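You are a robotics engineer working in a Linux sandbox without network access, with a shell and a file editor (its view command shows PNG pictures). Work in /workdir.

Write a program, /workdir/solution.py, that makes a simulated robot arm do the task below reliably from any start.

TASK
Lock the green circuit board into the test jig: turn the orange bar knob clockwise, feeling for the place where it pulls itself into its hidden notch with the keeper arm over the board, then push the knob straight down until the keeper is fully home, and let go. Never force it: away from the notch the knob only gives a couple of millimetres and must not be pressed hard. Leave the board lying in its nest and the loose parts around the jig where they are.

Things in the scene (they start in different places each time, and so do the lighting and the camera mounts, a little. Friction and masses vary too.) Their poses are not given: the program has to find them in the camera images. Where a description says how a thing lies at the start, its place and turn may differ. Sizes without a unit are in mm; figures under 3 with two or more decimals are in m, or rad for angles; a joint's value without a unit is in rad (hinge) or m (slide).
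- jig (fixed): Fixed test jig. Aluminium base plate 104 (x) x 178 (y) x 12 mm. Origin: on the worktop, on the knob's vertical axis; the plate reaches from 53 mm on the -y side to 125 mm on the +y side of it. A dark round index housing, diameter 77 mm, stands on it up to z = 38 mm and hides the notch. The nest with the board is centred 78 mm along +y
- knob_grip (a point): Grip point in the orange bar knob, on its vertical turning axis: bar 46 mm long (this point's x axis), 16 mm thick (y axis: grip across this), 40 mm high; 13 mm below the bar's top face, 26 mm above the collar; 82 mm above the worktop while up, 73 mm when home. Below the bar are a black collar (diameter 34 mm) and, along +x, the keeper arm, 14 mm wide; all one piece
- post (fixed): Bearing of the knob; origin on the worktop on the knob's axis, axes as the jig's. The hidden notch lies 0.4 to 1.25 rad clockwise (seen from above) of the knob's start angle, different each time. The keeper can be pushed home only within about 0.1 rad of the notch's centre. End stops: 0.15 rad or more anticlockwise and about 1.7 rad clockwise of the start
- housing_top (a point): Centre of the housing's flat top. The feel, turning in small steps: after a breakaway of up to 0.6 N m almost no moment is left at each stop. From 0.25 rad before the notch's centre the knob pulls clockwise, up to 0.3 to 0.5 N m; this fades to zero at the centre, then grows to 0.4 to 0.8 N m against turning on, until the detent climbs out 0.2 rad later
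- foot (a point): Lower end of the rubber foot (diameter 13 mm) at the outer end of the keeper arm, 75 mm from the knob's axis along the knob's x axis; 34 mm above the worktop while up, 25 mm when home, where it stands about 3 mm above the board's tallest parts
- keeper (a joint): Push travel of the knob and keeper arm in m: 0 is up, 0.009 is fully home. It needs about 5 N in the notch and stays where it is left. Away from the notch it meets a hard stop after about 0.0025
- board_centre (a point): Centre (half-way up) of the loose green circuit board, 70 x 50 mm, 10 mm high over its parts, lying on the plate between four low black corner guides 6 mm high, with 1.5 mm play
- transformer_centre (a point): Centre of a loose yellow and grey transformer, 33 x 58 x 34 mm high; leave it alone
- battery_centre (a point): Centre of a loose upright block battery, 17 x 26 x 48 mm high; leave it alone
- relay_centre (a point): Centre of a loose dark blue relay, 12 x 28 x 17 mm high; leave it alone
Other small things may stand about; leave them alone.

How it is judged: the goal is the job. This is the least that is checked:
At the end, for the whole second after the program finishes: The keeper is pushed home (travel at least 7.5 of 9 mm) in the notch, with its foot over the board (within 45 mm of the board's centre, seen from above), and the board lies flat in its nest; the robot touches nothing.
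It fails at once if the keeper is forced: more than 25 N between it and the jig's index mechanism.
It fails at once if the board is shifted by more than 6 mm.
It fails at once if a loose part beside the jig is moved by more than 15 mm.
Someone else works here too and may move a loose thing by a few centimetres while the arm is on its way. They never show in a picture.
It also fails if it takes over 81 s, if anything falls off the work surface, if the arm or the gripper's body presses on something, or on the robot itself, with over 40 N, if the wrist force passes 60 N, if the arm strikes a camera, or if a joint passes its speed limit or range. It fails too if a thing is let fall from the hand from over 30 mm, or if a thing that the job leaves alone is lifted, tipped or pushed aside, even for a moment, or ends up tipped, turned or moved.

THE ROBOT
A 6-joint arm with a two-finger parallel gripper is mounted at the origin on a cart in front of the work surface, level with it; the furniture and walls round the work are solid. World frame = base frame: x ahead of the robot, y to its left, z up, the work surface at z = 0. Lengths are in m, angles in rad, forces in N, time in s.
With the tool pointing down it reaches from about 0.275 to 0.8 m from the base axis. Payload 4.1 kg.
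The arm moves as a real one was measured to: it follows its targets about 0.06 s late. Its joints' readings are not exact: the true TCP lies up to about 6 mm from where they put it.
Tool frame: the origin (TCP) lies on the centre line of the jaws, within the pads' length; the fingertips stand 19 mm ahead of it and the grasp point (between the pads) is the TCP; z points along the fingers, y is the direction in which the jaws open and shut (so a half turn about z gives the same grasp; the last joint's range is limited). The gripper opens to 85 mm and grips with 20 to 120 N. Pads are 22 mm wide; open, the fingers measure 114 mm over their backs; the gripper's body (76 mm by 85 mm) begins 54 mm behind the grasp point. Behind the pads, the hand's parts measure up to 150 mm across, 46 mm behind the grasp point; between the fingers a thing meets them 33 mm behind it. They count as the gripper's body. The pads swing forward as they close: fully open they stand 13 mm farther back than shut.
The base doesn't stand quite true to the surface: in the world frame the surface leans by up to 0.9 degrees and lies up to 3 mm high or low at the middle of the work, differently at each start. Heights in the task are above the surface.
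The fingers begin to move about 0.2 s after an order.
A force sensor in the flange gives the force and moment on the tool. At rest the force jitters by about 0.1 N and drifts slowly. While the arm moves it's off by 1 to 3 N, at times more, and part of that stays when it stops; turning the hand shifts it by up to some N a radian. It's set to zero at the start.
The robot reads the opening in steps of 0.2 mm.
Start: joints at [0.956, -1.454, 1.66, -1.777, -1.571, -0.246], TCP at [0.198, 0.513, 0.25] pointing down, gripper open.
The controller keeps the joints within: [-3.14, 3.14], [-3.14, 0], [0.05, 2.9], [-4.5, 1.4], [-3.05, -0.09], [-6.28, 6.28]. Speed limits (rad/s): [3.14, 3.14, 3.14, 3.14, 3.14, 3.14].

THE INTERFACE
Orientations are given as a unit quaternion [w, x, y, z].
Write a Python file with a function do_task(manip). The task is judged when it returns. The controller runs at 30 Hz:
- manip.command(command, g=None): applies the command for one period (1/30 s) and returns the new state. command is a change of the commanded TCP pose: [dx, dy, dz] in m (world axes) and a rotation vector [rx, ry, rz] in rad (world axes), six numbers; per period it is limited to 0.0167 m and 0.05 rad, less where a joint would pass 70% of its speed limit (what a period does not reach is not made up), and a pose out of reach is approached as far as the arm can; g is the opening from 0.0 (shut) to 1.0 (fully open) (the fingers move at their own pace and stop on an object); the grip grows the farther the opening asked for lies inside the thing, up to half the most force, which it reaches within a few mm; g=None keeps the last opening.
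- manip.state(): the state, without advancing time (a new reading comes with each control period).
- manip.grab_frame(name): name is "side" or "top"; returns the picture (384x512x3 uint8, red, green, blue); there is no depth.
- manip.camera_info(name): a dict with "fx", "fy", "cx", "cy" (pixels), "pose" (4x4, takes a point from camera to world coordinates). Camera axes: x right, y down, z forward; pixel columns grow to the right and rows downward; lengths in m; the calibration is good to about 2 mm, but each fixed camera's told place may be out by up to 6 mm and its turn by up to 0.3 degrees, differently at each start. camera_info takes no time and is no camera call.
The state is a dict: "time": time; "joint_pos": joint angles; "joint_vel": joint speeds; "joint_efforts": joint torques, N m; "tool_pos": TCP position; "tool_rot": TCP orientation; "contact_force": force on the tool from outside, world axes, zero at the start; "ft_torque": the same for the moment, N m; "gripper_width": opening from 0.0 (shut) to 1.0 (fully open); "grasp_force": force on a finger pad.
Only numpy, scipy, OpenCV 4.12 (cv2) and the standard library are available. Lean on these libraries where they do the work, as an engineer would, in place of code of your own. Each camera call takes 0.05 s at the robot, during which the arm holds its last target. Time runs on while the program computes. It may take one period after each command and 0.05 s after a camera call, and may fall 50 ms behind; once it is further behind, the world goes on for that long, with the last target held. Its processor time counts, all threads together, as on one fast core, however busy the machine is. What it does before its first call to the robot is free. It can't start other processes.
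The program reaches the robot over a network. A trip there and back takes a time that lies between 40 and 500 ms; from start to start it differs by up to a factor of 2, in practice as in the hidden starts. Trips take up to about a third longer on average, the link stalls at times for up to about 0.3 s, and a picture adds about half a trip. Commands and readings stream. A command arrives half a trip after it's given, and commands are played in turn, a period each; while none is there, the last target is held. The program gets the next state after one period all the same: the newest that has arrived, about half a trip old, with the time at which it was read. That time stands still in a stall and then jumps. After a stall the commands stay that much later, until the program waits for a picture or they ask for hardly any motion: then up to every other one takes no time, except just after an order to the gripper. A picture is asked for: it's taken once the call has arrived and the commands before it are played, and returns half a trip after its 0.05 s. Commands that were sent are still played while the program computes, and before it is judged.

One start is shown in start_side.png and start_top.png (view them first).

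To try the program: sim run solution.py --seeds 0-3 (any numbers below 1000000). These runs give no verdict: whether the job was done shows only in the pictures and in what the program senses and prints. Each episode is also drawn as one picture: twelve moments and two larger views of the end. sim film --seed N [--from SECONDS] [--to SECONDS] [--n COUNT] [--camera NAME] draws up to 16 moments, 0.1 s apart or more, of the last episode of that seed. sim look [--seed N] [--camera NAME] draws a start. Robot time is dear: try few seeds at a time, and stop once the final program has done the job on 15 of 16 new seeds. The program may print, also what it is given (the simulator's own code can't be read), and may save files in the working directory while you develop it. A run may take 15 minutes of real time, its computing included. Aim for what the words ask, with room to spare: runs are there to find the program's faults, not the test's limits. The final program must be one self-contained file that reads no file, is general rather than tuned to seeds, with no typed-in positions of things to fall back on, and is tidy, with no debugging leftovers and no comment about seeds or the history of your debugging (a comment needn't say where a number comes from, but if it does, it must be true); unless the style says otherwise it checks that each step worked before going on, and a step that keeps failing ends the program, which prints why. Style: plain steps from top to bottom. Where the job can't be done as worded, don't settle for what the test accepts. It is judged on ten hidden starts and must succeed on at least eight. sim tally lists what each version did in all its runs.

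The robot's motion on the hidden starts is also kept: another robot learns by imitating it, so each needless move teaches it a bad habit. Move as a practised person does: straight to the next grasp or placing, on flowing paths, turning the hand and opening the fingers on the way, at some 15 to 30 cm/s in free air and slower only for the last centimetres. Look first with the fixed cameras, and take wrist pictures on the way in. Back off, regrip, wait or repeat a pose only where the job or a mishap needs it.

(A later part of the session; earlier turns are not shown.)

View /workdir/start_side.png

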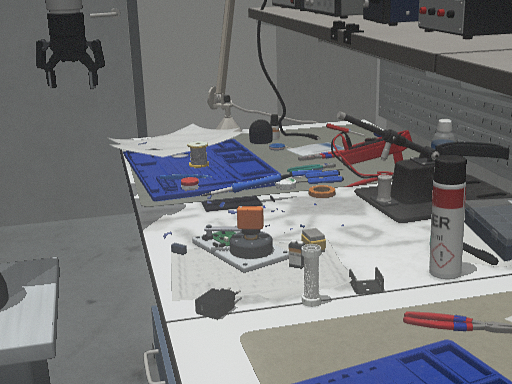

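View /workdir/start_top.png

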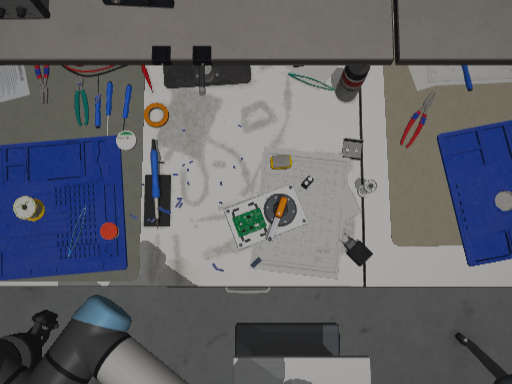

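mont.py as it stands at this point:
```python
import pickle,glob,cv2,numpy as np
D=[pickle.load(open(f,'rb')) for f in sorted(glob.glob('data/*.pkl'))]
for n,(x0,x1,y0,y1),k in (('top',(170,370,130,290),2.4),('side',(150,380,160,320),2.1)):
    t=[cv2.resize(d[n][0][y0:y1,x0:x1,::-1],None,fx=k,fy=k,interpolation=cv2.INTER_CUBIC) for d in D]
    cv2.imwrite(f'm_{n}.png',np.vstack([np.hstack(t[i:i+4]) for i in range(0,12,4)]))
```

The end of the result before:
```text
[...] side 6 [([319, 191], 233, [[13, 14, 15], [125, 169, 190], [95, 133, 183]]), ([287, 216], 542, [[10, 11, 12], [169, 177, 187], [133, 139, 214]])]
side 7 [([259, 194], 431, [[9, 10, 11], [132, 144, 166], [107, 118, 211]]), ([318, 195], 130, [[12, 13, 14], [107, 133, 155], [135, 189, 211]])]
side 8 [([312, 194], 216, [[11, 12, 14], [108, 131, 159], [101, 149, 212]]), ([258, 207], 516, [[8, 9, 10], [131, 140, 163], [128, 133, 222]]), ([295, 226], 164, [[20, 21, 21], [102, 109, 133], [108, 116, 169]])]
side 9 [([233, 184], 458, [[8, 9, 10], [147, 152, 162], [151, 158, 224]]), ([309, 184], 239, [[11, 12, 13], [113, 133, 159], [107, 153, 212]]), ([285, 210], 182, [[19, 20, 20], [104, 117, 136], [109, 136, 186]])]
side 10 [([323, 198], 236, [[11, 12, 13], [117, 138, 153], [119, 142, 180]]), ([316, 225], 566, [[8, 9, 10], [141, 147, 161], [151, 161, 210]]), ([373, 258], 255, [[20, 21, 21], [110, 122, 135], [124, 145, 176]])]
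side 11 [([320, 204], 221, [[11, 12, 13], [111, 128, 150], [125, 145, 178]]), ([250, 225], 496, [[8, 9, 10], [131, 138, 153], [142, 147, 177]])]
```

```bash
cd /workdir; cat > vis.py <<'E'
import itertools
import cv2
import numpy as np
from scipy.optimize import least_squares
from scipy.spatial.transform import Rotation

BAR = np.array([0.046, 0.016, 0.040])   # orange bar: length, thickness, height
BAR_MID_Z = 0.075                       # middle of the bar above the worktop while up
BOARD_TOP_Z = 0.016
NEST_DISTANCE = 0.078
ORANGE = ((4, 95, 60), (22, 255, 255))  # HSV ranges
GREEN = ((50, 70, 35), (90, 255, 255))


class Failure(Exception):
    """A step did not work; the text says why."""


def wrap(angle, period=2 * np.pi):
    return (angle + period / 2) % period - period / 2


def project(cam, points):
    local = (np.atleast_2d(points) - cam["pose"][:3, 3]) @ cam["pose"][:3, :3]
    return local[:, :2] / local[:, 2:] * [cam["fx"], cam["fy"]] + [cam["cx"], cam["cy"]]


def point_at_height(cam, pixel, z):
    ray = cam["pose"][:3, :3] @ [(pixel[0] - cam["cx"]) / cam["fx"], (pixel[1] - cam["cy"]) / cam["fy"], 1]
    eye = cam["pose"][:3, 3]
    return eye + ray * (z - eye[2]) / ray[2]


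def patch_shape(moments):
    """Centroid and the square root of the covariance of an image patch, in pixels."""
    area = moments["m00"]
    values, axes = np.linalg.eigh([[moments["mu20"], moments["mu11"]], [moments["mu11"], moments["mu02"]]])
    root = axes * np.sqrt(np.abs(values) / area) @ axes.T
    return np.array([moments["m10"] / area, moments["m01"] / area, root[0, 0], root[1, 1], root[0, 1], root[1, 0]])


def colour_patches(image, colour, min_area):
    mask = cv2.inRange(cv2.cvtColor(image, cv2.COLOR_RGB2HSV), *colour)
    outlines, _ = cv2.findContours(mask, cv2.RETR_EXTERNAL, cv2.CHAIN_APPROX_SIMPLE)
    patches = []
    for outline in outlines:
        if cv2.contourArea(outline) >= min_area:
            filled = cv2.drawContours(np.zeros_like(mask), [outline], 0, 1, cv2.FILLED)
            patches.append(patch_shape(cv2.moments(filled, binaryImage=True)))
    return patches


def bar_shape(cam, centre, yaw):
    """The patch that the bar would fill in this camera."""
    corners = np.array(list(itertools.product((-0.5, 0.5), repeat=3))) * BAR
    pixels = project(cam, Rotation.from_euler("z", yaw).apply(corners) + centre)
    return patch_shape(cv2.moments(cv2.convexHull(pixels.astype(np.float32))))


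def fit_bar(cam, patch):
    """Centre, yaw and misfit (pixels) of the bar that best explains a patch seen from above."""
    centre = point_at_height(cam, patch[:2], BAR_MID_Z)
    yaws = np.arange(0, np.pi, 0.2)
    yaw = min(yaws, key=lambda a: np.linalg.norm(bar_shape(cam, centre, a) - patch))
    fit = least_squares(lambda v: bar_shape(cam, [v[0], v[1], BAR_MID_Z], v[2]) - patch,
                        [centre[0], centre[1], yaw], diff_step=1e-3, x_scale=[0.002, 0.002, 0.1], max_nfev=8)
    return np.array([fit.x[0], fit.x[1], BAR_MID_Z]), fit.x[2], np.linalg.norm(fit.fun)
E
cat > tv.py <<'E'
from vis import *
import pickle,glob,time
D=[pickle.load(open(f,'rb')) for f in sorted(glob.glob('data/*.pkl'))]
np.set_printoptions(precision=4,suppress=True,linewidth=200)
for i,d in enumerate(D):
  for k in (0,1):
    t=time.time()
    cam=d['top_info']
    P=colour_patches(d['top'][k],ORANGE,70)
    F=sorted([fit_bar(cam,p) for p in P],key=lambda f:f[2])
    c,yaw,e=F[0]
    G=[point_at_height(cam,p[:2],BOARD_TOP_Z)-c for p in colour_patches(d['top'][k],GREEN,200)]
    s=bar_shape(d['side_info'],c,yaw)
    S=sorted([p-s for p in colour_patches(d['side'][k],ORANGE,150)],key=np.linalg.norm)
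    print(i,c,round(yaw,3),[round(f[2],2) for f in F],[(round(np.hypot(*g[:2]),4),round(wrap(yaw-np.arctan2(g[1],g[0]),np.pi),2)) for g in G],S[0][:5].round(1),round(time.time()-t,3))
E
python3 tv.py | sed 's/np.float64//g'
```

```text
0 [0.5966 0.0339 0.075 ] 2.04 [(0.17), (1.93), (2.88)] [((0.0782), (0.9))] [-2.8  0.5 -0.7 -0.4 -0.1] 0.044
0 [0.5966 0.0339 0.075 ] 2.04 [(0.17), (1.94), (2.88)] [((0.0782), (0.9))] [-2.8  0.5 -0.7 -0.3 -0. ] 0.029
1 [0.5334 0.1976 0.075 ] 2.828 [(0.18), (2.12), (2.95)] [((0.0783), (0.84)), ((0.3972), (-1.34))] [ 4.9  3.3 -0.3 -0.3 -0. ] 0.03
1 [0.5334 0.1976 0.075 ] 2.828 [(0.18), (2.14), (2.95)] [((0.0783), (0.84)), ((0.3972), (-1.34))] [ 4.9  3.2 -0.3 -0.3 -0. ] 0.03
2 [ 0.5652 -0.0271  0.075 ] 2.151 [(0.25), (2.0), (2.74)] [((0.0785), (0.94))] [-3.  -0.6 -0.6 -0.6  0. ] 0.029
2 [ 0.5652 -0.0271  0.075 ] 2.151 [(0.25), (1.99), (2.75)] [((0.0785), (0.94))] [-3.  -0.6 -0.6 -0.6 -0. ] 0.03
3 [0.4485 0.1076 0.075 ] 2.482 [(0.33), (2.03), (2.74)] [((0.0778), (0.84))] [ 1.2  3.7 -0.6 -0.4 -0.1] 0.03
3 [0.4486 0.1077 0.075 ] 2.48 [(0.32), (1.99), (2.74)] [((0.0777), (0.84))] [ 1.2  3.7 -0.6 -0.5 -0.1] 0.028
4 [0.5759 0.1422 0.075 ] 2.099 [(0.3), (2.09), (2.83)] [((0.0772), (0.89))] [ 1.6 -0.5 -0.5 -0.5 -0. ] 0.03
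4 [0.5759 0.1422 0.075 ] 2.099 [(0.3), (2.08), (2.83)] [((0.0772), (0.89))] [ 1.6 -0.5 -0.6 -0.5 -0. ] 0.028
5 [0.5463 0.0914 0.075 ] 2.267 [(0.36), (2.1), (2.63)] [((0.0782), (0.88))] [-1.4 -1.3 -0.6 -0.4 -0. ] 0.027
5 [0.5463 0.0914 0.075 ] 2.267 [(0.36), (2.11), (2.6)] [((0.0783), (0.88))] [-1.4 -1.3 -0.6 -0.4 -0. ] 0.028
6 [0.5625 0.0297 0.075 ] 2.335 [(0.47), (2.59)] [((0.0778), (0.85))] [ 0.3 -2.8 -0.7 -0.4 -0.1] 0.021
6 [0.5625 0.0297 0.075 ] 2.335 [(0.47), (2.58)] [((0.0778), (0.85))] [ 0.3 -2.8 -0.7 -0.4 -0.1] 0.021
7 [0.5486 0.1802 0.075 ] 2.344 [(0.32), (2.14), (2.76)] [((0.0789), (1.01))] [-3.9 -1.4 -0.6 -0.5 -0. ] 0.028
7 [0.5486 0.1802 0.075 ] 2.344 [(0.32), (2.14), (2.74)] [((0.0789), (1.01))] [-3.9 -1.3 -0.6 -0.4 -0. ] 0.027
8 [0.5454 0.0926 0.075 ] 2.69 [(0.23), (2.01), (2.69)] [((0.0777), (0.85))] [-6.8  0.9 -0.3 -0.6  0. ] 0.029
8 [0.5454 0.0926 0.075 ] 2.69 [(0.23), (2.03), (2.69)] [((0.0777), (0.85))] [-6.8  0.9 -0.3 -0.6  0. ] 0.035
9 [0.52   0.1958 0.075 ] 2.84 [(0.25), (2.16), (2.76)] [((0.0779), (0.99))] [ 1.7  2.1 -0.3 -0.5 -0. ] 0.027
9 [0.52   0.1958 0.075 ] 2.84 [(0.25), (2.16), (2.76)] [((0.0779), (0.99))] [ 1.7  2.1 -0.3 -0.5 -0. ] 0.029
10 [0.6025 0.0114 0.075 ] 2.18 [(0.27), (2.76)] [((0.0783), (0.91))] [-1.5 -2.4 -0.7 -0.5 -0.1] 0.022
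10 [0.6025 0.0114 0.075 ] 2.18 [(0.27), (2.76)] [((0.0782), (0.91))] [-1.5 -2.4 -0.7 -0.5 -0.1] 0.023
11 [0.4857 0.0513 0.075 ] 2.117 [(0.29), (2.05), (2.71)] [((0.0767), (0.97))] [ 3.6 -1.6 -0.7 -0.5 -0. ] 0.029
11 [0.4857 0.0513 0.075 ] 2.117 [(0.29), (2.09), (2.71)] [((0.0767), (0.96))] [ 3.5 -1.7 -0.6 -0.5 -0. ] 0.031
```

```bash
cd /workdir; cat > vis2.py <<'E'


def locate_knob(manip):
    """Middle of the bar, heading of the keeper arm, and heading from the knob to the board."""
    top, side = manip.camera_info("top"), manip.camera_info("side")
    top_image, side_image = manip.grab_frame("top"), manip.grab_frame("side")
    fits = [fit_bar(top, patch) for patch in colour_patches(top_image, ORANGE, 70)]
    centre, yaw, misfit = min(fits, key=lambda fit: fit[2], default=(None, None, np.inf))
    if misfit > 1.2:
        raise Failure("no orange bar in the top picture")
    offsets = [(point_at_height(top, patch[:2], BOARD_TOP_Z) - centre)[:2]
               for patch in colour_patches(top_image, GREEN, 200)]
    offsets = [o for o in offsets if abs(np.linalg.norm(o) - NEST_DISTANCE) < 0.012]
    if not offsets:
        raise Failure("no green board in the nest beside the knob")
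    board_heading = np.arctan2(offsets[0][1], offsets[0][0])
    yaw = board_heading + 0.8 + wrap(yaw - board_heading - 0.8, np.pi)
    expected = bar_shape(side, centre, yaw)
    seen = min(colour_patches(side_image, ORANGE, 150), key=lambda p: np.linalg.norm(p - expected), default=None)
    if seen is not None and np.linalg.norm((seen - expected)[:2]) < 15 and np.linalg.norm((seen - expected)[2:]) < 1.5:
        in_top = bar_shape(top, centre, yaw)
        def errors(p):
            return np.r_[(bar_shape(top, p, yaw) - in_top)[:2] / 2.2, (bar_shape(side, p, yaw) - seen)[:2] / 2.6,
                         (p[2] - BAR_MID_Z) / 0.002]
        c0=centre
        centre = least_squares(errors, centre, diff_step=1e-3, x_scale=0.002, max_nfev=5).x
        print('fused shift',(centre-c0).round(4))
    return centre, yaw, board_heading
E
cat vis.py vis2.py > e1.py; cat >> e1.py <<'E'

import pickle,time
DT=1/30
def tool_down(yaw): return Rotation.from_euler("xz",[np.pi,yaw])
class Arm:
    def __init__(s,m):
        s.m=m; s.state=m.state(); s.pos=np.array(s.state['tool_pos']); s.rot=Rotation.from_quat(np.roll(s.state['tool_rot'],-1)); s.log=[]; s.tag=''
        x=s.rot.as_matrix()[:,0]; s.yaw=np.arctan2(x[1],x[0])
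    def step(s,pos,yaw,w=None):
        rot=tool_down(yaw)
        s.state=s.m.command(np.r_[pos-s.pos,(rot*s.rot.inv()).as_rotvec()],None if w is None else w/0.085)
        s.pos,s.rot,s.yaw=np.array(pos),rot,yaw
        s.log.append(dict(s.state,cpos=s.pos,cyaw=yaw,cw=w,tag=s.tag))
def do_task(manip):
    a=Arm(manip)
    try: run(manip,a)
    finally: pickle.dump(a.log,open('/workdir/log.pkl','wb'))
def run(manip,a):
    c,yaw,bh=locate_knob(manip)
    print(c,yaw,bh)
    goal=c+[0,0,0.011]; y1=a.yaw+wrap(yaw-a.yaw,np.pi); p0=a.pos.copy(); y0=a.yaw
    P=[p0,p0*.5+goal*.5,goal+[0,0,.13],goal+[0,0,.07],goal]; P[1][2]=p0[2]
    n=105; a.tag='go'
    for i in range(1,n+1):
        t=i/n; u=t*t*(3-2*t); Q=np.array(P)
        while len(Q)>1: Q=Q[:-1]*(1-u)+Q[1:]*u
        v=min(1,t/.65); v=v*v*(3-2*v)
        a.step(Q[0],y0+(y1-y0)*v,0.085+(0.045-0.085)*v)
    a.tag='rest'; F=[]
    for i in range(15): a.step(a.pos,a.yaw); F.append(a.state['contact_force'])
    f0=np.mean(F[-5:],0)
    a.tag='close'; w=0.045
    for i in range(130):
        w=max(0.012,w-0.01*DT)
        f=a.state['contact_force']-f0; f[2]=0
        a.step(a.pos+np.clip(0.0008*f,-.02,.02)*DT,a.yaw,w)
    a.tag='turn'
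    for i in range(170):
        f=a.state['contact_force']-f0
        if np.linalg.norm(f)>25: print('abort');break
        a.step(a.pos+np.clip(0.0005*f,-.02,.02)*DT,a.yaw-0.25*DT)
    a.tag='rest2'
    for i in range(15): a.step(a.pos,a.yaw)
E
cat > pl.py <<'E'
import pickle,sys,numpy as np,cv2
from scipy.spatial.transform import Rotation
def load(f):
    L=pickle.load(open(f,'rb'))
    D={k:np.array([l[k] if l[k] is not None else np.nan for l in L]) for k in L[0]}
    R=Rotation.from_quat(np.roll(D['tool_rot'],-1,1)).as_matrix()
    D['yaw']=np.unwrap(np.arctan2(R[:,1,0],R[:,0,0])); D['R']=R
    return D
def plot(f,out,t0=0):
    D=load(f); k=D['time']>=t0; D={a:b[k] for a,b in D.items()}
    Ft=np.einsum('nij,ni->nj',D['R'],D['contact_force']); Ft[:,2]*=-1
    Mt=np.einsum('nij,ni->nj',D['R'],D['ft_torque'])
    i0=np.argmax(D['tag']!='go')
    rows=[('F toolx,tooly,up',Ft),('Mz',D['ft_torque'][:,2:]),('Mx My',Mt[:,:2]),('yaw,cyaw',np.c_[D['yaw'],D['cyaw']]),('dpos mm',np.clip((D['tool_pos']-D['tool_pos'][i0])*1e3,-20,20)),('pos-cpos mm',np.clip((D['tool_pos']-D['cpos'])*1e3,-4,4)),('w mm,cw,grip',np.c_[D['gripper_width']*85,D['cw']*1e3,D['grasp_force']])]
    W,H=1500,170; ims=[]; t=D['time']; X=(60+(t-t[0])/(t[-1]-t[0])*(W-70))
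    for name,Y in rows:
        im=np.full((H,W,3),255,np.uint8); lo,hi=np.nanmin(Y),np.nanmax(Y)+1e-9
        for v in np.linspace(lo,hi,5):
            y=int(H-10-(v-lo)/(hi-lo)*(H-20)); cv2.line(im,(60,y),(W,y),(225,)*3); cv2.putText(im,f'{v:.2f}',(0,y+4),0,.4,(0,0,0))
        for i in range(len(t)):
            if i==0 or D['tag'][i]!=D['tag'][i-1]: cv2.line(im,(int(X[i]),0),(int(X[i]),H),(170,)*3); cv2.putText(im,f"{D['tag'][i]} {t[i]:.1f}",(int(X[i]),H-2),0,.4,(90,90,90))
        for j in range(Y.shape[1]):
            ok=~np.isnan(Y[:,j]); cv2.polylines(im,[np.c_[X,H-10-(Y[:,j]-lo)/(hi-lo)*(H-20)][ok].astype(np.int32)],False,[(0,0,220),(0,150,0),(220,0,0)][j],1,cv2.LINE_AA)
        cv2.putText(im,name,(70,14),0,.5,(0,0,0)); ims.append(im)
    cv2.imwrite(out,np.vstack(ims))
if __name__=='__main__': plot(sys.argv[1],'plot.png',float(sys.argv[2]) if len(sys.argv)>2 else 0)
E
sim run e1.py --seeds 1; python3 pl.py log.pkl
```

View /workdir/plot.png

```text
seed 1: ran (16.25 s)
  peaks (forces smoothed over 0.04 s; joint_speed as a share of its limit): {'wrist_N': 9.06, 'joint_speed': 0.19}
  printed:
    fused shift [ 0.0043 -0.0025 -0.0008]
    [0.53762972 0.19513884 0.07419648] 2.827587627808378 1.9914189740305104
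seed 1 drawn, picture: /workdir/pics/film_13_1.png
1 run
```

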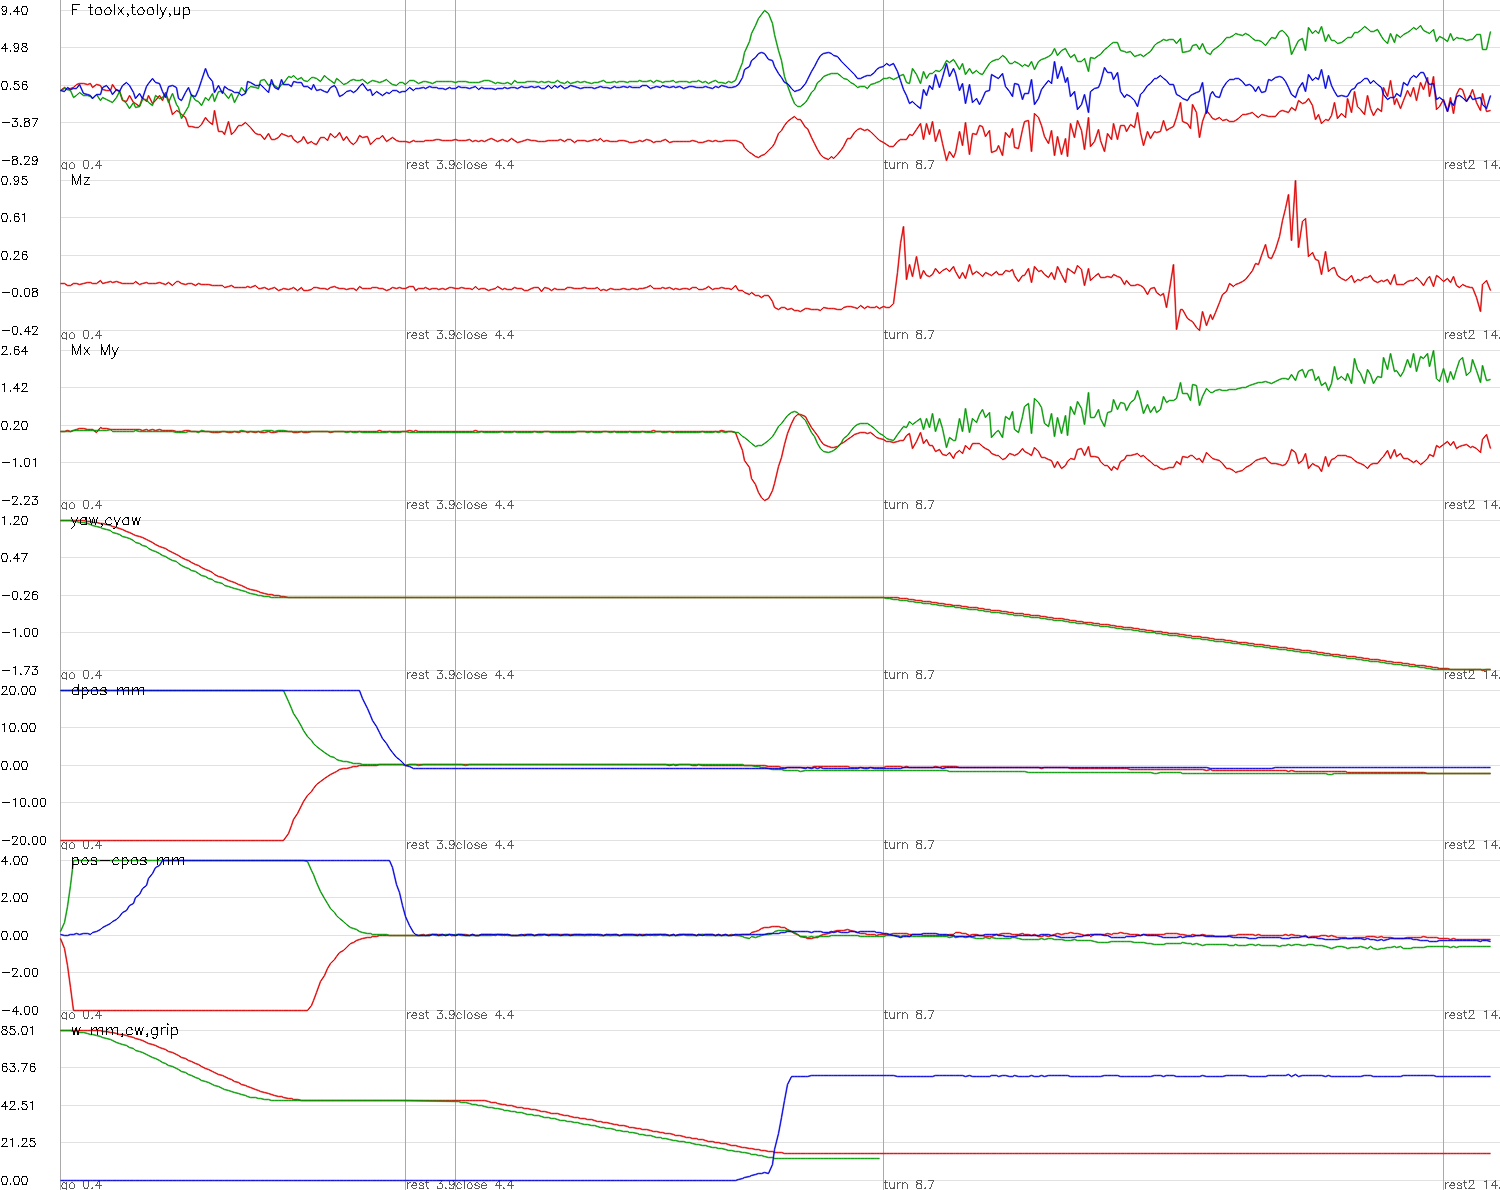

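```bash
cd /workdir; cp log.pkl log_e1.pkl; python3 -c "
from pl import *
D=load('log.pkl'); np.set_printoptions(precision=2,suppress=True,linewidth=200)
for i in list(range(100,122,4))+list(range(200,262,2))+list(range(325,395)):
    R=D['R'][i]
    print(i,round(D['time'][i],2),'F',R.T@D['contact_force'][i],'M',R.T@D['ft_torque'][i],'p',(D['tool_pos'][i]-D['tool_pos'][119])*1e3,(D['cpos'][i]-D['cpos'][119])*1e3,'yaw %.3f %.3f w %.1f %.1f g %.1f'%(D['yaw'][i],D['cyaw'][i],D['gripper_width'][i]*85,D['cw'][i]*1e3,D['grasp_force'][i]))
"
```

View /workdir/pics/film_13_1.png

```text
100 3.71 F [-5.81  0.84  0.48] M [ 0.   -0.02  0.05] p [-0.03 -0.01  5.38] [-0.    0.    1.19] yaw -0.314 -0.314 w 44.9 45.0 g 0.0
104 3.84 F [-6.09  0.81  0.21] M [-0.01 -0.02  0.04] p [-0.02 -0.02  1.58] [0. 0. 0.] yaw -0.314 -0.314 w 44.9 45.0 g 0.0
108 3.98 F [-6.07  0.93 -0.12] M [ 0.01 -0.04  0.06] p [-0.04 -0.01  0.  ] [0. 0. 0.] yaw -0.314 -0.314 w 44.9 nan g 0.0
112 4.12 F [-6.    0.87 -0.38] M [ 0.   -0.05  0.05] p [ 0.02 -0.02 -0.02] [0. 0. 0.] yaw -0.314 -0.314 w 44.9 nan g 0.0
116 4.25 F [-6.    0.99 -0.15] M [-0.01 -0.03  0.04] p [ 0.03 -0.02  0.01] [0. 0. 0.] yaw -0.314 -0.314 w 44.9 nan g 0.0
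120 4.38 F [-5.86  0.84 -0.19] M [ 0.01 -0.02  0.04] p [ 0.01  0.01 -0.01] [ 0. -0.  0.] yaw -0.314 -0.314 w 44.9 44.7 g 0.0
200 7.04 F [-6.08  0.86 -0.29] M [-0.02 -0.04  0.05] p [-0.07  0.09  0.01] [-0.09  0.11  0.  ] yaw -0.314 -0.314 w 21.1 18.0 g 0.0
202 7.11 F [-6.03  0.71 -0.43] M [-0.   -0.03  0.04] p [-0.08  0.11  0.01] [-0.09  0.11  0.  ] yaw -0.314 -0.314 w 20.4 17.3 g 0.0
204 7.18 F [-5.95  0.84 -0.3 ] M [-0.01 -0.02  0.05] p [-0.07  0.1  -0.01] [-0.09  0.12  0.  ] yaw -0.314 -0.314 w 19.8 16.7 g 0.0
206 7.24 F [-6.07  2.07 -0.57] M [-0.31 -0.04  0.06] p [-0.09  0.07  0.01] [-0.09  0.12  0.  ] yaw -0.314 -0.314 w 19.1 16.0 g 0.5
208 7.31 F [-6.85  4.33 -2.42] M [-0.93 -0.22  0.08] p [-0.11 -0.07  0.01] [-0.13  0.04  0.  ] yaw -0.314 -0.314 w 18.5 15.3 g 1.7
210 7.38 F [-7.58  6.57 -3.45] M [-1.52 -0.39  0.08] p [-0.14 -0.21  0.02] [-0.25 -0.15  0.  ] yaw -0.314 -0.314 w 17.8 14.7 g 2.8
212 7.44 F [-8.04  8.41 -4.32] M [-1.99 -0.47  0.1 ] p [-0.18 -0.49  0.01] [-0.45 -0.43  0.  ] yaw -0.314 -0.314 w 17.2 14.0 g 3.7
214 7.51 F [-7.62  9.4  -4.26] M [-2.23 -0.39  0.1 ] p [-0.25 -0.77  0.05] [-0.67 -0.79  0.  ] yaw -0.315 -0.314 w 16.5 13.3 g 4.1
216 7.58 F [-6.73  7.83 -3.39] M [-1.92 -0.18  0.16] p [-0.42 -1.09  0.05] [-0.88 -1.18  0.  ] yaw -0.315 -0.314 w 15.9 12.7 g 9.1
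218 7.65 F [-5.18  4.57 -1.91] M [-1.14  0.16  0.23] p [-0.56 -1.24  0.08] [-1.01 -1.49  0.  ] yaw -0.315 -0.314 w 15.6 12.0 g 26.4
220 7.71 F [-4.21  1.59 -0.85] M [-0.42  0.39  0.22] p [-0.63 -1.39  0.14] [-1.01 -1.66  0.  ] yaw -0.314 -0.314 w 15.3 12.0 g 44.9
222 7.78 F [-3.4  -0.77 -0.17] M [0.24 0.62 0.23] p [-0.71 -1.51  0.18] [-0.91 -1.69  0.  ] yaw -0.314 -0.314 w 15.1 12.0 g 58.9
224 7.84 F [-3.48 -2.01  0.12] M [0.54 0.62 0.25] p [-0.73 -1.61  0.18] [-0.74 -1.63  0.  ] yaw -0.314 -0.314 w 15.1 12.0 g 58.9
226 7.92 F [-4.45 -1.5  -0.71] M [0.47 0.36 0.23] p [-0.68 -1.6   0.16] [-0.56 -1.52  0.  ] yaw -0.314 -0.314 w 15.1 12.0 g 58.9
228 7.98 F [-5.62 -0.3  -2.17] M [ 0.12 -0.03  0.24] p [-0.62 -1.53  0.14] [-0.45 -1.43  0.  ] yaw -0.314 -0.314 w 15.1 12.0 g 59.0
230 8.04 F [-7.02  0.81 -3.43] M [-0.14 -0.4   0.24] p [-0.54 -1.44  0.16] [-0.44 -1.37  0.  ] yaw -0.314 -0.314 w 15.1 12.0 g 59.1
232 8.11 F [-7.94  1.58 -4.22] M [-0.44 -0.65  0.22] p [-0.5  -1.43  0.14] [-0.5  -1.35  0.  ] yaw -0.314 -0.314 w 15.1 12.0 g 59.2
234 8.18 F [-7.83  1.86 -4.29] M [-0.52 -0.66  0.23] p [-0.47 -1.38  0.16] [-0.62 -1.35  0.  ] yaw -0.314 -0.314 w 15.1 12.0 g 59.2
236 8.24 F [-7.68  1.92 -3.91] M [-0.51 -0.53  0.23] p [-0.48 -1.41  0.15] [-0.74 -1.36  0.  ] yaw -0.314 -0.314 w 15.1 12.0 g 59.2
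238 8.31 F [-6.66  1.33 -3.15] M [-0.36 -0.25  0.21] p [-0.56 -1.39  0.15] [-0.82 -1.38  0.  ] yaw -0.314 -0.314 w 15.1 12.0 g 59.2
240 8.38 F [-5.73  0.9  -2.26] M [-0.19  0.01  0.21] p [-0.6  -1.39  0.16] [-0.84 -1.39  0.  ] yaw -0.314 -0.314 w 15.1 12.0 g 59.1
242 8.45 F [-4.72  0.24 -1.35] M [-0.07  0.22  0.22] p [-0.66 -1.41  0.14] [-0.81 -1.39  0.  ] yaw -0.314 -0.314 w 15.1 12.0 g 59.1
244 8.52 F [-4.85  0.34 -1.58] M [-0.03  0.25  0.23] p [-0.66 -1.43  0.16] [-0.73 -1.38  0.  ] yaw -0.314 -0.314 w 15.1 12.0 g 59.0
246 8.57 F [-4.95  0.58 -1.62] M [-0.05  0.19  0.22] p [-0.63 -1.44  0.17] [-0.66 -1.36  0.  ] yaw -0.314 -0.314 w 15.1 12.0 g 59.1
248 8.64 F [-5.68  0.85 -2.33] M [-0.19  0.01  0.21] p [-0.62 -1.42  0.14] [-0.61 -1.36  0.  ] yaw -0.314 -0.314 w 15.1 12.0 g 59.1
250 8.71 F [-6.2   1.31 -2.75] M [-0.28 -0.15  0.21] p [-0.59 -1.43  0.13] [-0.6  -1.36  0.04] yaw -0.314 -0.322 w 15.1 nan g 59.1
252 8.78 F [-6.75  1.42 -2.91] M [-0.34 -0.26  0.22] p [-0.57 -1.41  0.14] [-0.62 -1.37  0.13] yaw -0.314 -0.339 w 15.1 nan g 59.2
254 8.85 F [-6.14  1.49 -2.09] M [-0.33 -0.12 -0.11] p [-0.55 -1.4   0.16] [-0.65 -1.37  0.23] yaw -0.320 -0.356 w 15.1 nan g 58.9
256 8.91 F [-5.86  1.78 -0.04] M [-0.3   0.15 -0.53] p [-0.58 -1.41  0.18] [-0.65 -1.39  0.27] yaw -0.333 -0.372 w 15.1 nan g 58.8
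258 8.98 F [-5.32  0.72  1.57] M [-0.08  0.33 -0.18] p [-0.62 -1.44  0.2 ] [-0.65 -1.39  0.26] yaw -0.350 -0.389 w 15.1 nan g 58.5
260 9.04 F [-4.7   1.78  1.89] M [-0.33  0.32 -0.25] p [-0.63 -1.49  0.22] [-0.64 -1.41  0.2 ] yaw -0.367 -0.406 w 15.1 nan g 58.5
325 11.21 F [-4.16  4.48  0.76] M [-0.8   0.95  0.02] p [-1.15 -2.06  0.23] [-1.19 -1.7   0.34] yaw -0.908 -0.947 w 15.1 nan g 58.7
326 11.25 F [-4.45  3.95  1.28] M [-0.76  1.04  0.01] p [-1.14 -2.09  0.26] [-1.19 -1.71  0.32] yaw -0.919 -0.956 w 15.1 nan g 58.7
327 11.28 F [-2.66  4.02  1.93] M [-0.73  1.32  0.  ] p [-1.16 -2.12  0.25] [-1.19 -1.71  0.3 ] yaw -0.927 -0.964 w 15.1 nan g 58.7
328 11.31 F [-5.06  4.1   0.62] M [-0.83  0.98  0.02] p [-1.17 -2.13  0.22] [-1.17 -1.73  0.26] yaw -0.934 -0.972 w 15.1 nan g 58.8
329 11.34 F [-6.6   3.89  0.15] M [-0.77  0.57  0.04] p [-1.16 -2.12  0.26] [-1.17 -1.72  0.25] yaw -0.942 -0.981 w 15.1 nan g 58.8
330 11.38 F [-4.88  4.26 -0.45] M [-0.92  0.86  0.1 ] p [-1.17 -2.13  0.22] [-1.19 -1.68  0.24] yaw -0.952 -0.989 w 15.1 nan g 58.9
331 11.42 F [-5.81  4.45 -0.67] M [-0.97  0.6   0.05] p [-1.18 -2.12  0.22] [-1.19 -1.67  0.25] yaw -0.961 -0.997 w 15.1 nan g 58.9
332 11.45 F [-4.98  5.23 -1.27] M [-1.12  0.8   0.04] p [-1.19 -2.16  0.21] [-1.21 -1.65  0.26] yaw -0.969 -1.006 w 15.1 nan g 59.0
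333 11.48 F [-5.06  5.39 -1.37] M [-1.12  0.62  0.08] p [-1.17 -2.17  0.22] [-1.23 -1.65  0.28] yaw -0.975 -1.014 w 15.1 nan g 59.0
334 11.52 F [-4.96  5.69 -1.68] M [-1.2   0.7   0.11] p [-1.21 -2.13  0.2 ] [-1.25 -1.64  0.3 ] yaw -0.986 -1.022 w 15.1 nan g 58.9
335 11.55 F [-3.61  5.88 -1.33] M [-1.24  1.11  0.09] p [-1.23 -2.12  0.2 ] [-1.28 -1.64  0.32] yaw -0.994 -1.031 w 15.1 nan g 58.9
336 11.58 F [-4.82  5.78 -1.14] M [-1.22  0.92  0.21] p [-1.22 -2.1   0.22] [-1.29 -1.66  0.34] yaw -1.000 -1.039 w 15.1 nan g 59.1
337 11.61 F [-4.54  5.97 -0.62] M [-1.16  1.01  0.06] p [-1.22 -2.13  0.21] [-1.32 -1.66  0.36] yaw -1.009 -1.047 w 15.1 nan g 59.0
338 11.64 F [-4.29  5.87 -0.6 ] M [-1.16  0.99 -0.18] p [-1.27 -2.11  0.23] [-1.34 -1.66  0.37] yaw -1.017 -1.056 w 15.1 nan g 58.9
339 11.68 F [-3.25  5.45  0.57] M [-0.98  1.05  0.42] p [-1.3  -2.14  0.22] [-1.36 -1.67  0.37] yaw -1.025 -1.064 w 15.1 nan g 58.9
340 11.72 F [-1.45  6.06  0.79] M [-1.09  1.57  0.24] p [-1.31 -2.14  0.25] [-1.37 -1.69  0.36] yaw -1.036 -1.072 w 15.1 nan g 58.9
341 11.74 F [-3.78  4.33  1.  ] M [-0.83  1.23  0.24] p [-1.32 -2.15  0.22] [-1.37 -1.73  0.34] yaw -1.042 -1.081 w 15.1 nan g 58.9
342 11.78 F [-4.03  4.52  1.31] M [-0.86  1.22  0.32] p [-1.36 -2.16  0.22] [-1.37 -1.73  0.33] yaw -1.053 -1.089 w 15.1 nan g 58.8
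343 11.82 F [-4.56  4.58  0.69] M [-0.8   1.    0.34] p [-1.36 -2.19  0.23] [-1.36 -1.73  0.3 ] yaw -1.061 -1.097 w 15.1 nan g 58.8
344 11.84 F [-1.79  5.19  0.58] M [-0.8   1.51  0.35] p [-1.35 -2.21  0.22] [-1.37 -1.71  0.29] yaw -1.067 -1.106 w 15.1 nan g 58.8
345 11.88 F [-2.67  5.29  0.35] M [-0.92  1.47  0.4 ] p [-1.37 -2.21  0.24] [-1.36 -1.74  0.27] yaw -1.076 -1.114 w 15.1 nan g 58.9
346 11.91 F [-5.68  4.77  0.17] M [-0.89  0.82  0.42] p [-1.36 -2.24  0.23] [-1.36 -1.76  0.27] yaw -1.084 -1.122 w 15.1 nan g 58.9
347 11.94 F [-3.7   5.46 -0.8 ] M [-1.01  1.11  0.26] p [-1.35 -2.28  0.22] [-1.37 -1.73  0.26] yaw -1.092 -1.131 w 15.1 nan g 59.0
348 11.98 F [-2.49  4.44  2.81] M [-0.67  1.39  0.38] p [-1.38 -2.25  0.21] [-1.38 -1.73  0.27] yaw -1.103 -1.139 w 15.1 nan g 58.5
349 12.02 F [-2.99  4.15  0.57] M [-0.82  1.26  0.28] p [-1.37 -2.26  0.15] [-1.37 -1.75  0.22] yaw -1.111 -1.147 w 15.1 nan g 58.8
350 12.04 F [-3.37  4.65  0.22] M [-0.9   1.24  0.33] p [-1.38 -2.28  0.14] [-1.35 -1.75  0.21] yaw -1.117 -1.156 w 15.1 nan g 58.8
351 12.08 F [-3.45  4.92  0.77] M [-0.92  1.31  0.27] p [-1.42 -2.25  0.11] [-1.35 -1.75  0.2 ] yaw -1.126 -1.164 w 15.1 nan g 58.8
352 12.11 F [-3.29  5.26  0.93] M [-0.93  1.35  0.17] p [-1.41 -2.26  0.1 ] [-1.35 -1.75  0.19] yaw -1.134 -1.172 w 15.1 nan g 58.8
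353 12.14 F [-3.66  5.55 -0.09] M [-1.04  1.32  0.1 ] p [-1.43 -2.26  0.1 ] [-1.35 -1.75  0.17] yaw -1.142 -1.181 w 15.1 nan g 58.9
354 12.18 F [-3.55  6.18 -0.81] M [-1.19  1.32  0.07] p [-1.42 -2.27  0.09] [-1.36 -1.75  0.17] yaw -1.152 -1.189 w 15.1 nan g 59.0
355 12.21 F [-3.69  6.21 -1.2 ] M [-1.21  1.35  0.  ] p [-1.41 -2.29  0.1 ] [-1.38 -1.75  0.18] yaw -1.159 -1.197 w 15.1 nan g 59.0
356 12.25 F [-3.77  6.43 -1.16] M [-1.26  1.34  0.03] p [-1.42 -2.29  0.06] [-1.4  -1.75  0.2 ] yaw -1.169 -1.206 w 15.1 nan g 59.0
357 12.28 F [-3.62  6.68 -1.32] M [-1.33  1.36  0.  ] p [-1.43 -2.27  0.08] [-1.42 -1.75  0.21] yaw -1.175 -1.214 w 15.1 nan g 59.0
358 12.31 F [-3.42  6.55 -1.37] M [-1.31  1.38 -0.  ] p [-1.44 -2.29  0.08] [-1.45 -1.75  0.23] yaw -1.184 -1.222 w 15.1 nan g 59.0
359 12.34 F [-2.87  6.45 -0.93] M [-1.27  1.41 -0.02] p [-1.44 -2.29  0.09] [-1.47 -1.76  0.25] yaw -1.192 -1.231 w 15.1 nan g 59.0
360 12.38 F [-2.97  6.66 -0.46] M [-1.18  1.44 -0.04] p [-1.44 -2.31  0.1 ] [-1.49 -1.77  0.27] yaw -1.200 -1.239 w 15.1 nan g 59.0
361 12.42 F [-2.81  6.36 -0.66] M [-1.11  1.48 -0.09] p [-1.5  -2.3   0.09] [-1.51 -1.78  0.27] yaw -1.211 -1.247 w 15.1 nan g 58.9
362 12.44 F [-2.7   5.99 -0.38] M [-1.03  1.51 -0.12] p [-1.52 -2.31  0.07] [-1.53 -1.79  0.28] yaw -1.217 -1.256 w 15.1 nan g 58.9
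363 12.48 F [-3.    5.83  0.26] M [-0.95  1.56 -0.18] p [-1.55 -2.35  0.08] [-1.54 -1.79  0.28] yaw -1.225 -1.264 w 15.1 nan g 58.8
364 12.51 F [-3.22  5.8  -0.39] M [-0.92  1.57 -0.18] p [-1.54 -2.31  0.13] [-1.55 -1.8   0.28] yaw -1.233 -1.272 w 15.1 nan g 58.8
365 12.54 F [-2.98  5.64  0.32] M [-0.88  1.59 -0.25] p [-1.56 -2.34  0.12] [-1.56 -1.79  0.28] yaw -1.242 -1.281 w 15.1 nan g 58.8
366 12.58 F [-3.    5.19  0.24] M [-0.84  1.61 -0.36] p [-1.57 -2.34  0.12] [-1.56 -1.79  0.27] yaw -1.250 -1.289 w 15.1 nan g 58.8
367 12.61 F [-3.21  5.71 -1.21] M [-0.99  1.59 -0.24] p [-1.6  -2.35  0.12] [-1.56 -1.79  0.27] yaw -1.258 -1.297 w 15.1 nan g 59.0
368 12.64 F [-3.17  6.21 -1.06] M [-1.05  1.54 -0.23] p [-1.6  -2.34  0.15] [-1.57 -1.78  0.28] yaw -1.267 -1.306 w 15.1 nan g 59.0
369 12.68 F [-3.21  6.01 -1.48] M [-1.05  1.62 -0.32] p [-1.6  -2.35  0.17] [-1.58 -1.78  0.3 ] yaw -1.275 -1.314 w 15.1 nan g 59.0
370 12.72 F [-2.58  6.82 -1.52] M [-1.09  1.67 -0.43] p [-1.61 -2.36  0.17] [-1.59 -1.77  0.32] yaw -1.285 -1.322 w 15.1 nan g 59.1
371 12.75 F [-2.4   7.03 -1.44] M [-1.09  1.71 -0.58] p [-1.62 -2.36  0.17] [-1.61 -1.78  0.34] yaw -1.294 -1.331 w 15.1 nan g 59.2
372 12.78 F [-2.52  6.66 -1.  ] M [-1.07  1.7  -0.69] p [-1.63 -2.36  0.18] [-1.64 -1.79  0.36] yaw -1.300 -1.339 w 15.1 nan g 59.3
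373 12.81 F [-2.73  6.16 -0.21] M [-0.93  1.68 -0.82] p [-1.66 -2.32  0.18] [-1.66 -1.79  0.38] yaw -1.308 -1.347 w 15.1 nan g 59.5
374 12.84 F [-2.06  4.2   0.6 ] M [-0.59  1.83 -0.4 ] p [-1.61 -2.34  0.24] [-1.67 -1.79  0.38] yaw -1.316 -1.356 w 15.1 nan g 58.8
375 12.88 F [-2.43  5.09  0.87] M [-0.7   1.65 -0.95] p [-1.66 -2.31  0.22] [-1.65 -1.79  0.37] yaw -1.327 -1.364 w 15.1 nan g 59.9
376 12.91 F [-1.29  5.82 -0.19] M [-1.04  1.95 -0.33] p [-1.68 -2.31  0.22] [-1.64 -1.79  0.35] yaw -1.333 -1.372 w 15.1 nan g 58.9
377 12.95 F [-1.62  6.   -0.81] M [-0.94  2.   -0.57] p [-1.73 -2.36  0.24] [-1.64 -1.8   0.35] yaw -1.344 -1.381 w 15.1 nan g 59.1
378 12.98 F [-1.48  4.6   0.18] M [-0.72  1.75 -0.59] p [-1.68 -2.36  0.25] [-1.64 -1.82  0.36] yaw -1.352 -1.389 w 15.1 nan g 59.0
379 13.01 F [-1.09  7.29 -1.81] M [-1.19  1.97 -0.25] p [-1.75 -2.33  0.22] [-1.62 -1.82  0.35] yaw -1.358 -1.397 w 15.1 nan g 59.1
380 13.05 F [-1.85  6.61 -1.04] M [-1.05  2.01 -0.29] p [-1.72 -2.32  0.23] [-1.65 -1.85  0.38] yaw -1.369 -1.406 w 15.1 nan g 59.0
381 13.08 F [-3.47  6.99 -1.44] M [-1.12  1.65 -0.23] p [-1.73 -2.39  0.24] [-1.66 -1.85  0.4 ] yaw -1.377 -1.414 w 15.1 nan g 59.2
382 13.12 F [-2.91  6.67 -1.19] M [-1.15  1.79 -0.22] p [-1.75 -2.38  0.23] [-1.69 -1.84  0.42] yaw -1.385 -1.422 w 15.1 nan g 59.1
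383 13.14 F [-4.02  7.47 -2.34] M [-1.32  1.47 -0.09] p [-1.75 -2.4   0.24] [-1.7  -1.82  0.44] yaw -1.392 -1.431 w 15.1 nan g 59.2
384 13.18 F [-3.48  5.63 -0.2 ] M [-0.82  1.58 -0.29] p [-1.76 -2.39  0.23] [-1.74 -1.8   0.47] yaw -1.402 -1.439 w 15.1 nan g 58.9
385 13.22 F [-3.65  6.54 -1.69] M [-1.13  1.33 -0.11] p [-1.79 -2.42  0.24] [-1.74 -1.77  0.47] yaw -1.411 -1.447 w 15.1 nan g 59.1
386 13.25 F [-3.08  5.76 -0.49] M [-0.92  1.55 -0.14] p [-1.8  -2.44  0.25] [-1.76 -1.74  0.5 ] yaw -1.419 -1.456 w 15.1 nan g 58.9
387 13.28 F [-1.45  5.82  0.26] M [-0.87  2.1  -0.14] p [-1.83 -2.37  0.26] [-1.76 -1.72  0.5 ] yaw -1.425 -1.464 w 15.1 nan g 58.9
388 13.31 F [-3.38  5.5   0.79] M [-0.78  1.7  -0.07] p [-1.87 -2.36  0.24] [-1.76 -1.73  0.5 ] yaw -1.434 -1.472 w 15.1 nan g 58.8
389 13.35 F [-2.84  5.55  0.7 ] M [-0.79  1.79 -0.05] p [-1.89 -2.33  0.26] [-1.76 -1.7   0.48] yaw -1.444 -1.481 w 15.1 nan g 58.8
390 13.38 F [-3.28  5.87  0.77] M [-0.79  1.64 -0.03] p [-1.9  -2.33  0.28] [-1.76 -1.68  0.47] yaw -1.452 -1.489 w 15.1 nan g 58.8
391 13.41 F [-1.    6.21  0.82] M [-0.83  1.88 -0.04] p [-1.94 -2.35  0.24] [-1.76 -1.65  0.45] yaw -1.459 -1.497 w 15.1 nan g 58.8
392 13.45 F [-2.7   6.17  0.03] M [-0.84  1.54 -0.07] p [-1.92 -2.32  0.25] [-1.77 -1.66  0.43] yaw -1.469 -1.506 w 15.1 nan g 58.8
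393 13.48 F [-0.18  6.75 -0.2 ] M [-0.95  2.35 -0.01] p [-1.92 -2.3   0.25] [-1.78 -1.64  0.43] yaw -1.475 -1.514 w 15.1 nan g 58.8
394 13.51 F [-2.02  6.77 -0.76] M [-1.01  2.02 -0.04] p [-1.92 -2.31  0.24] [-1.79 -1.67  0.43] yaw -1.484 -1.522 w 15.1 nan g 58.9
```

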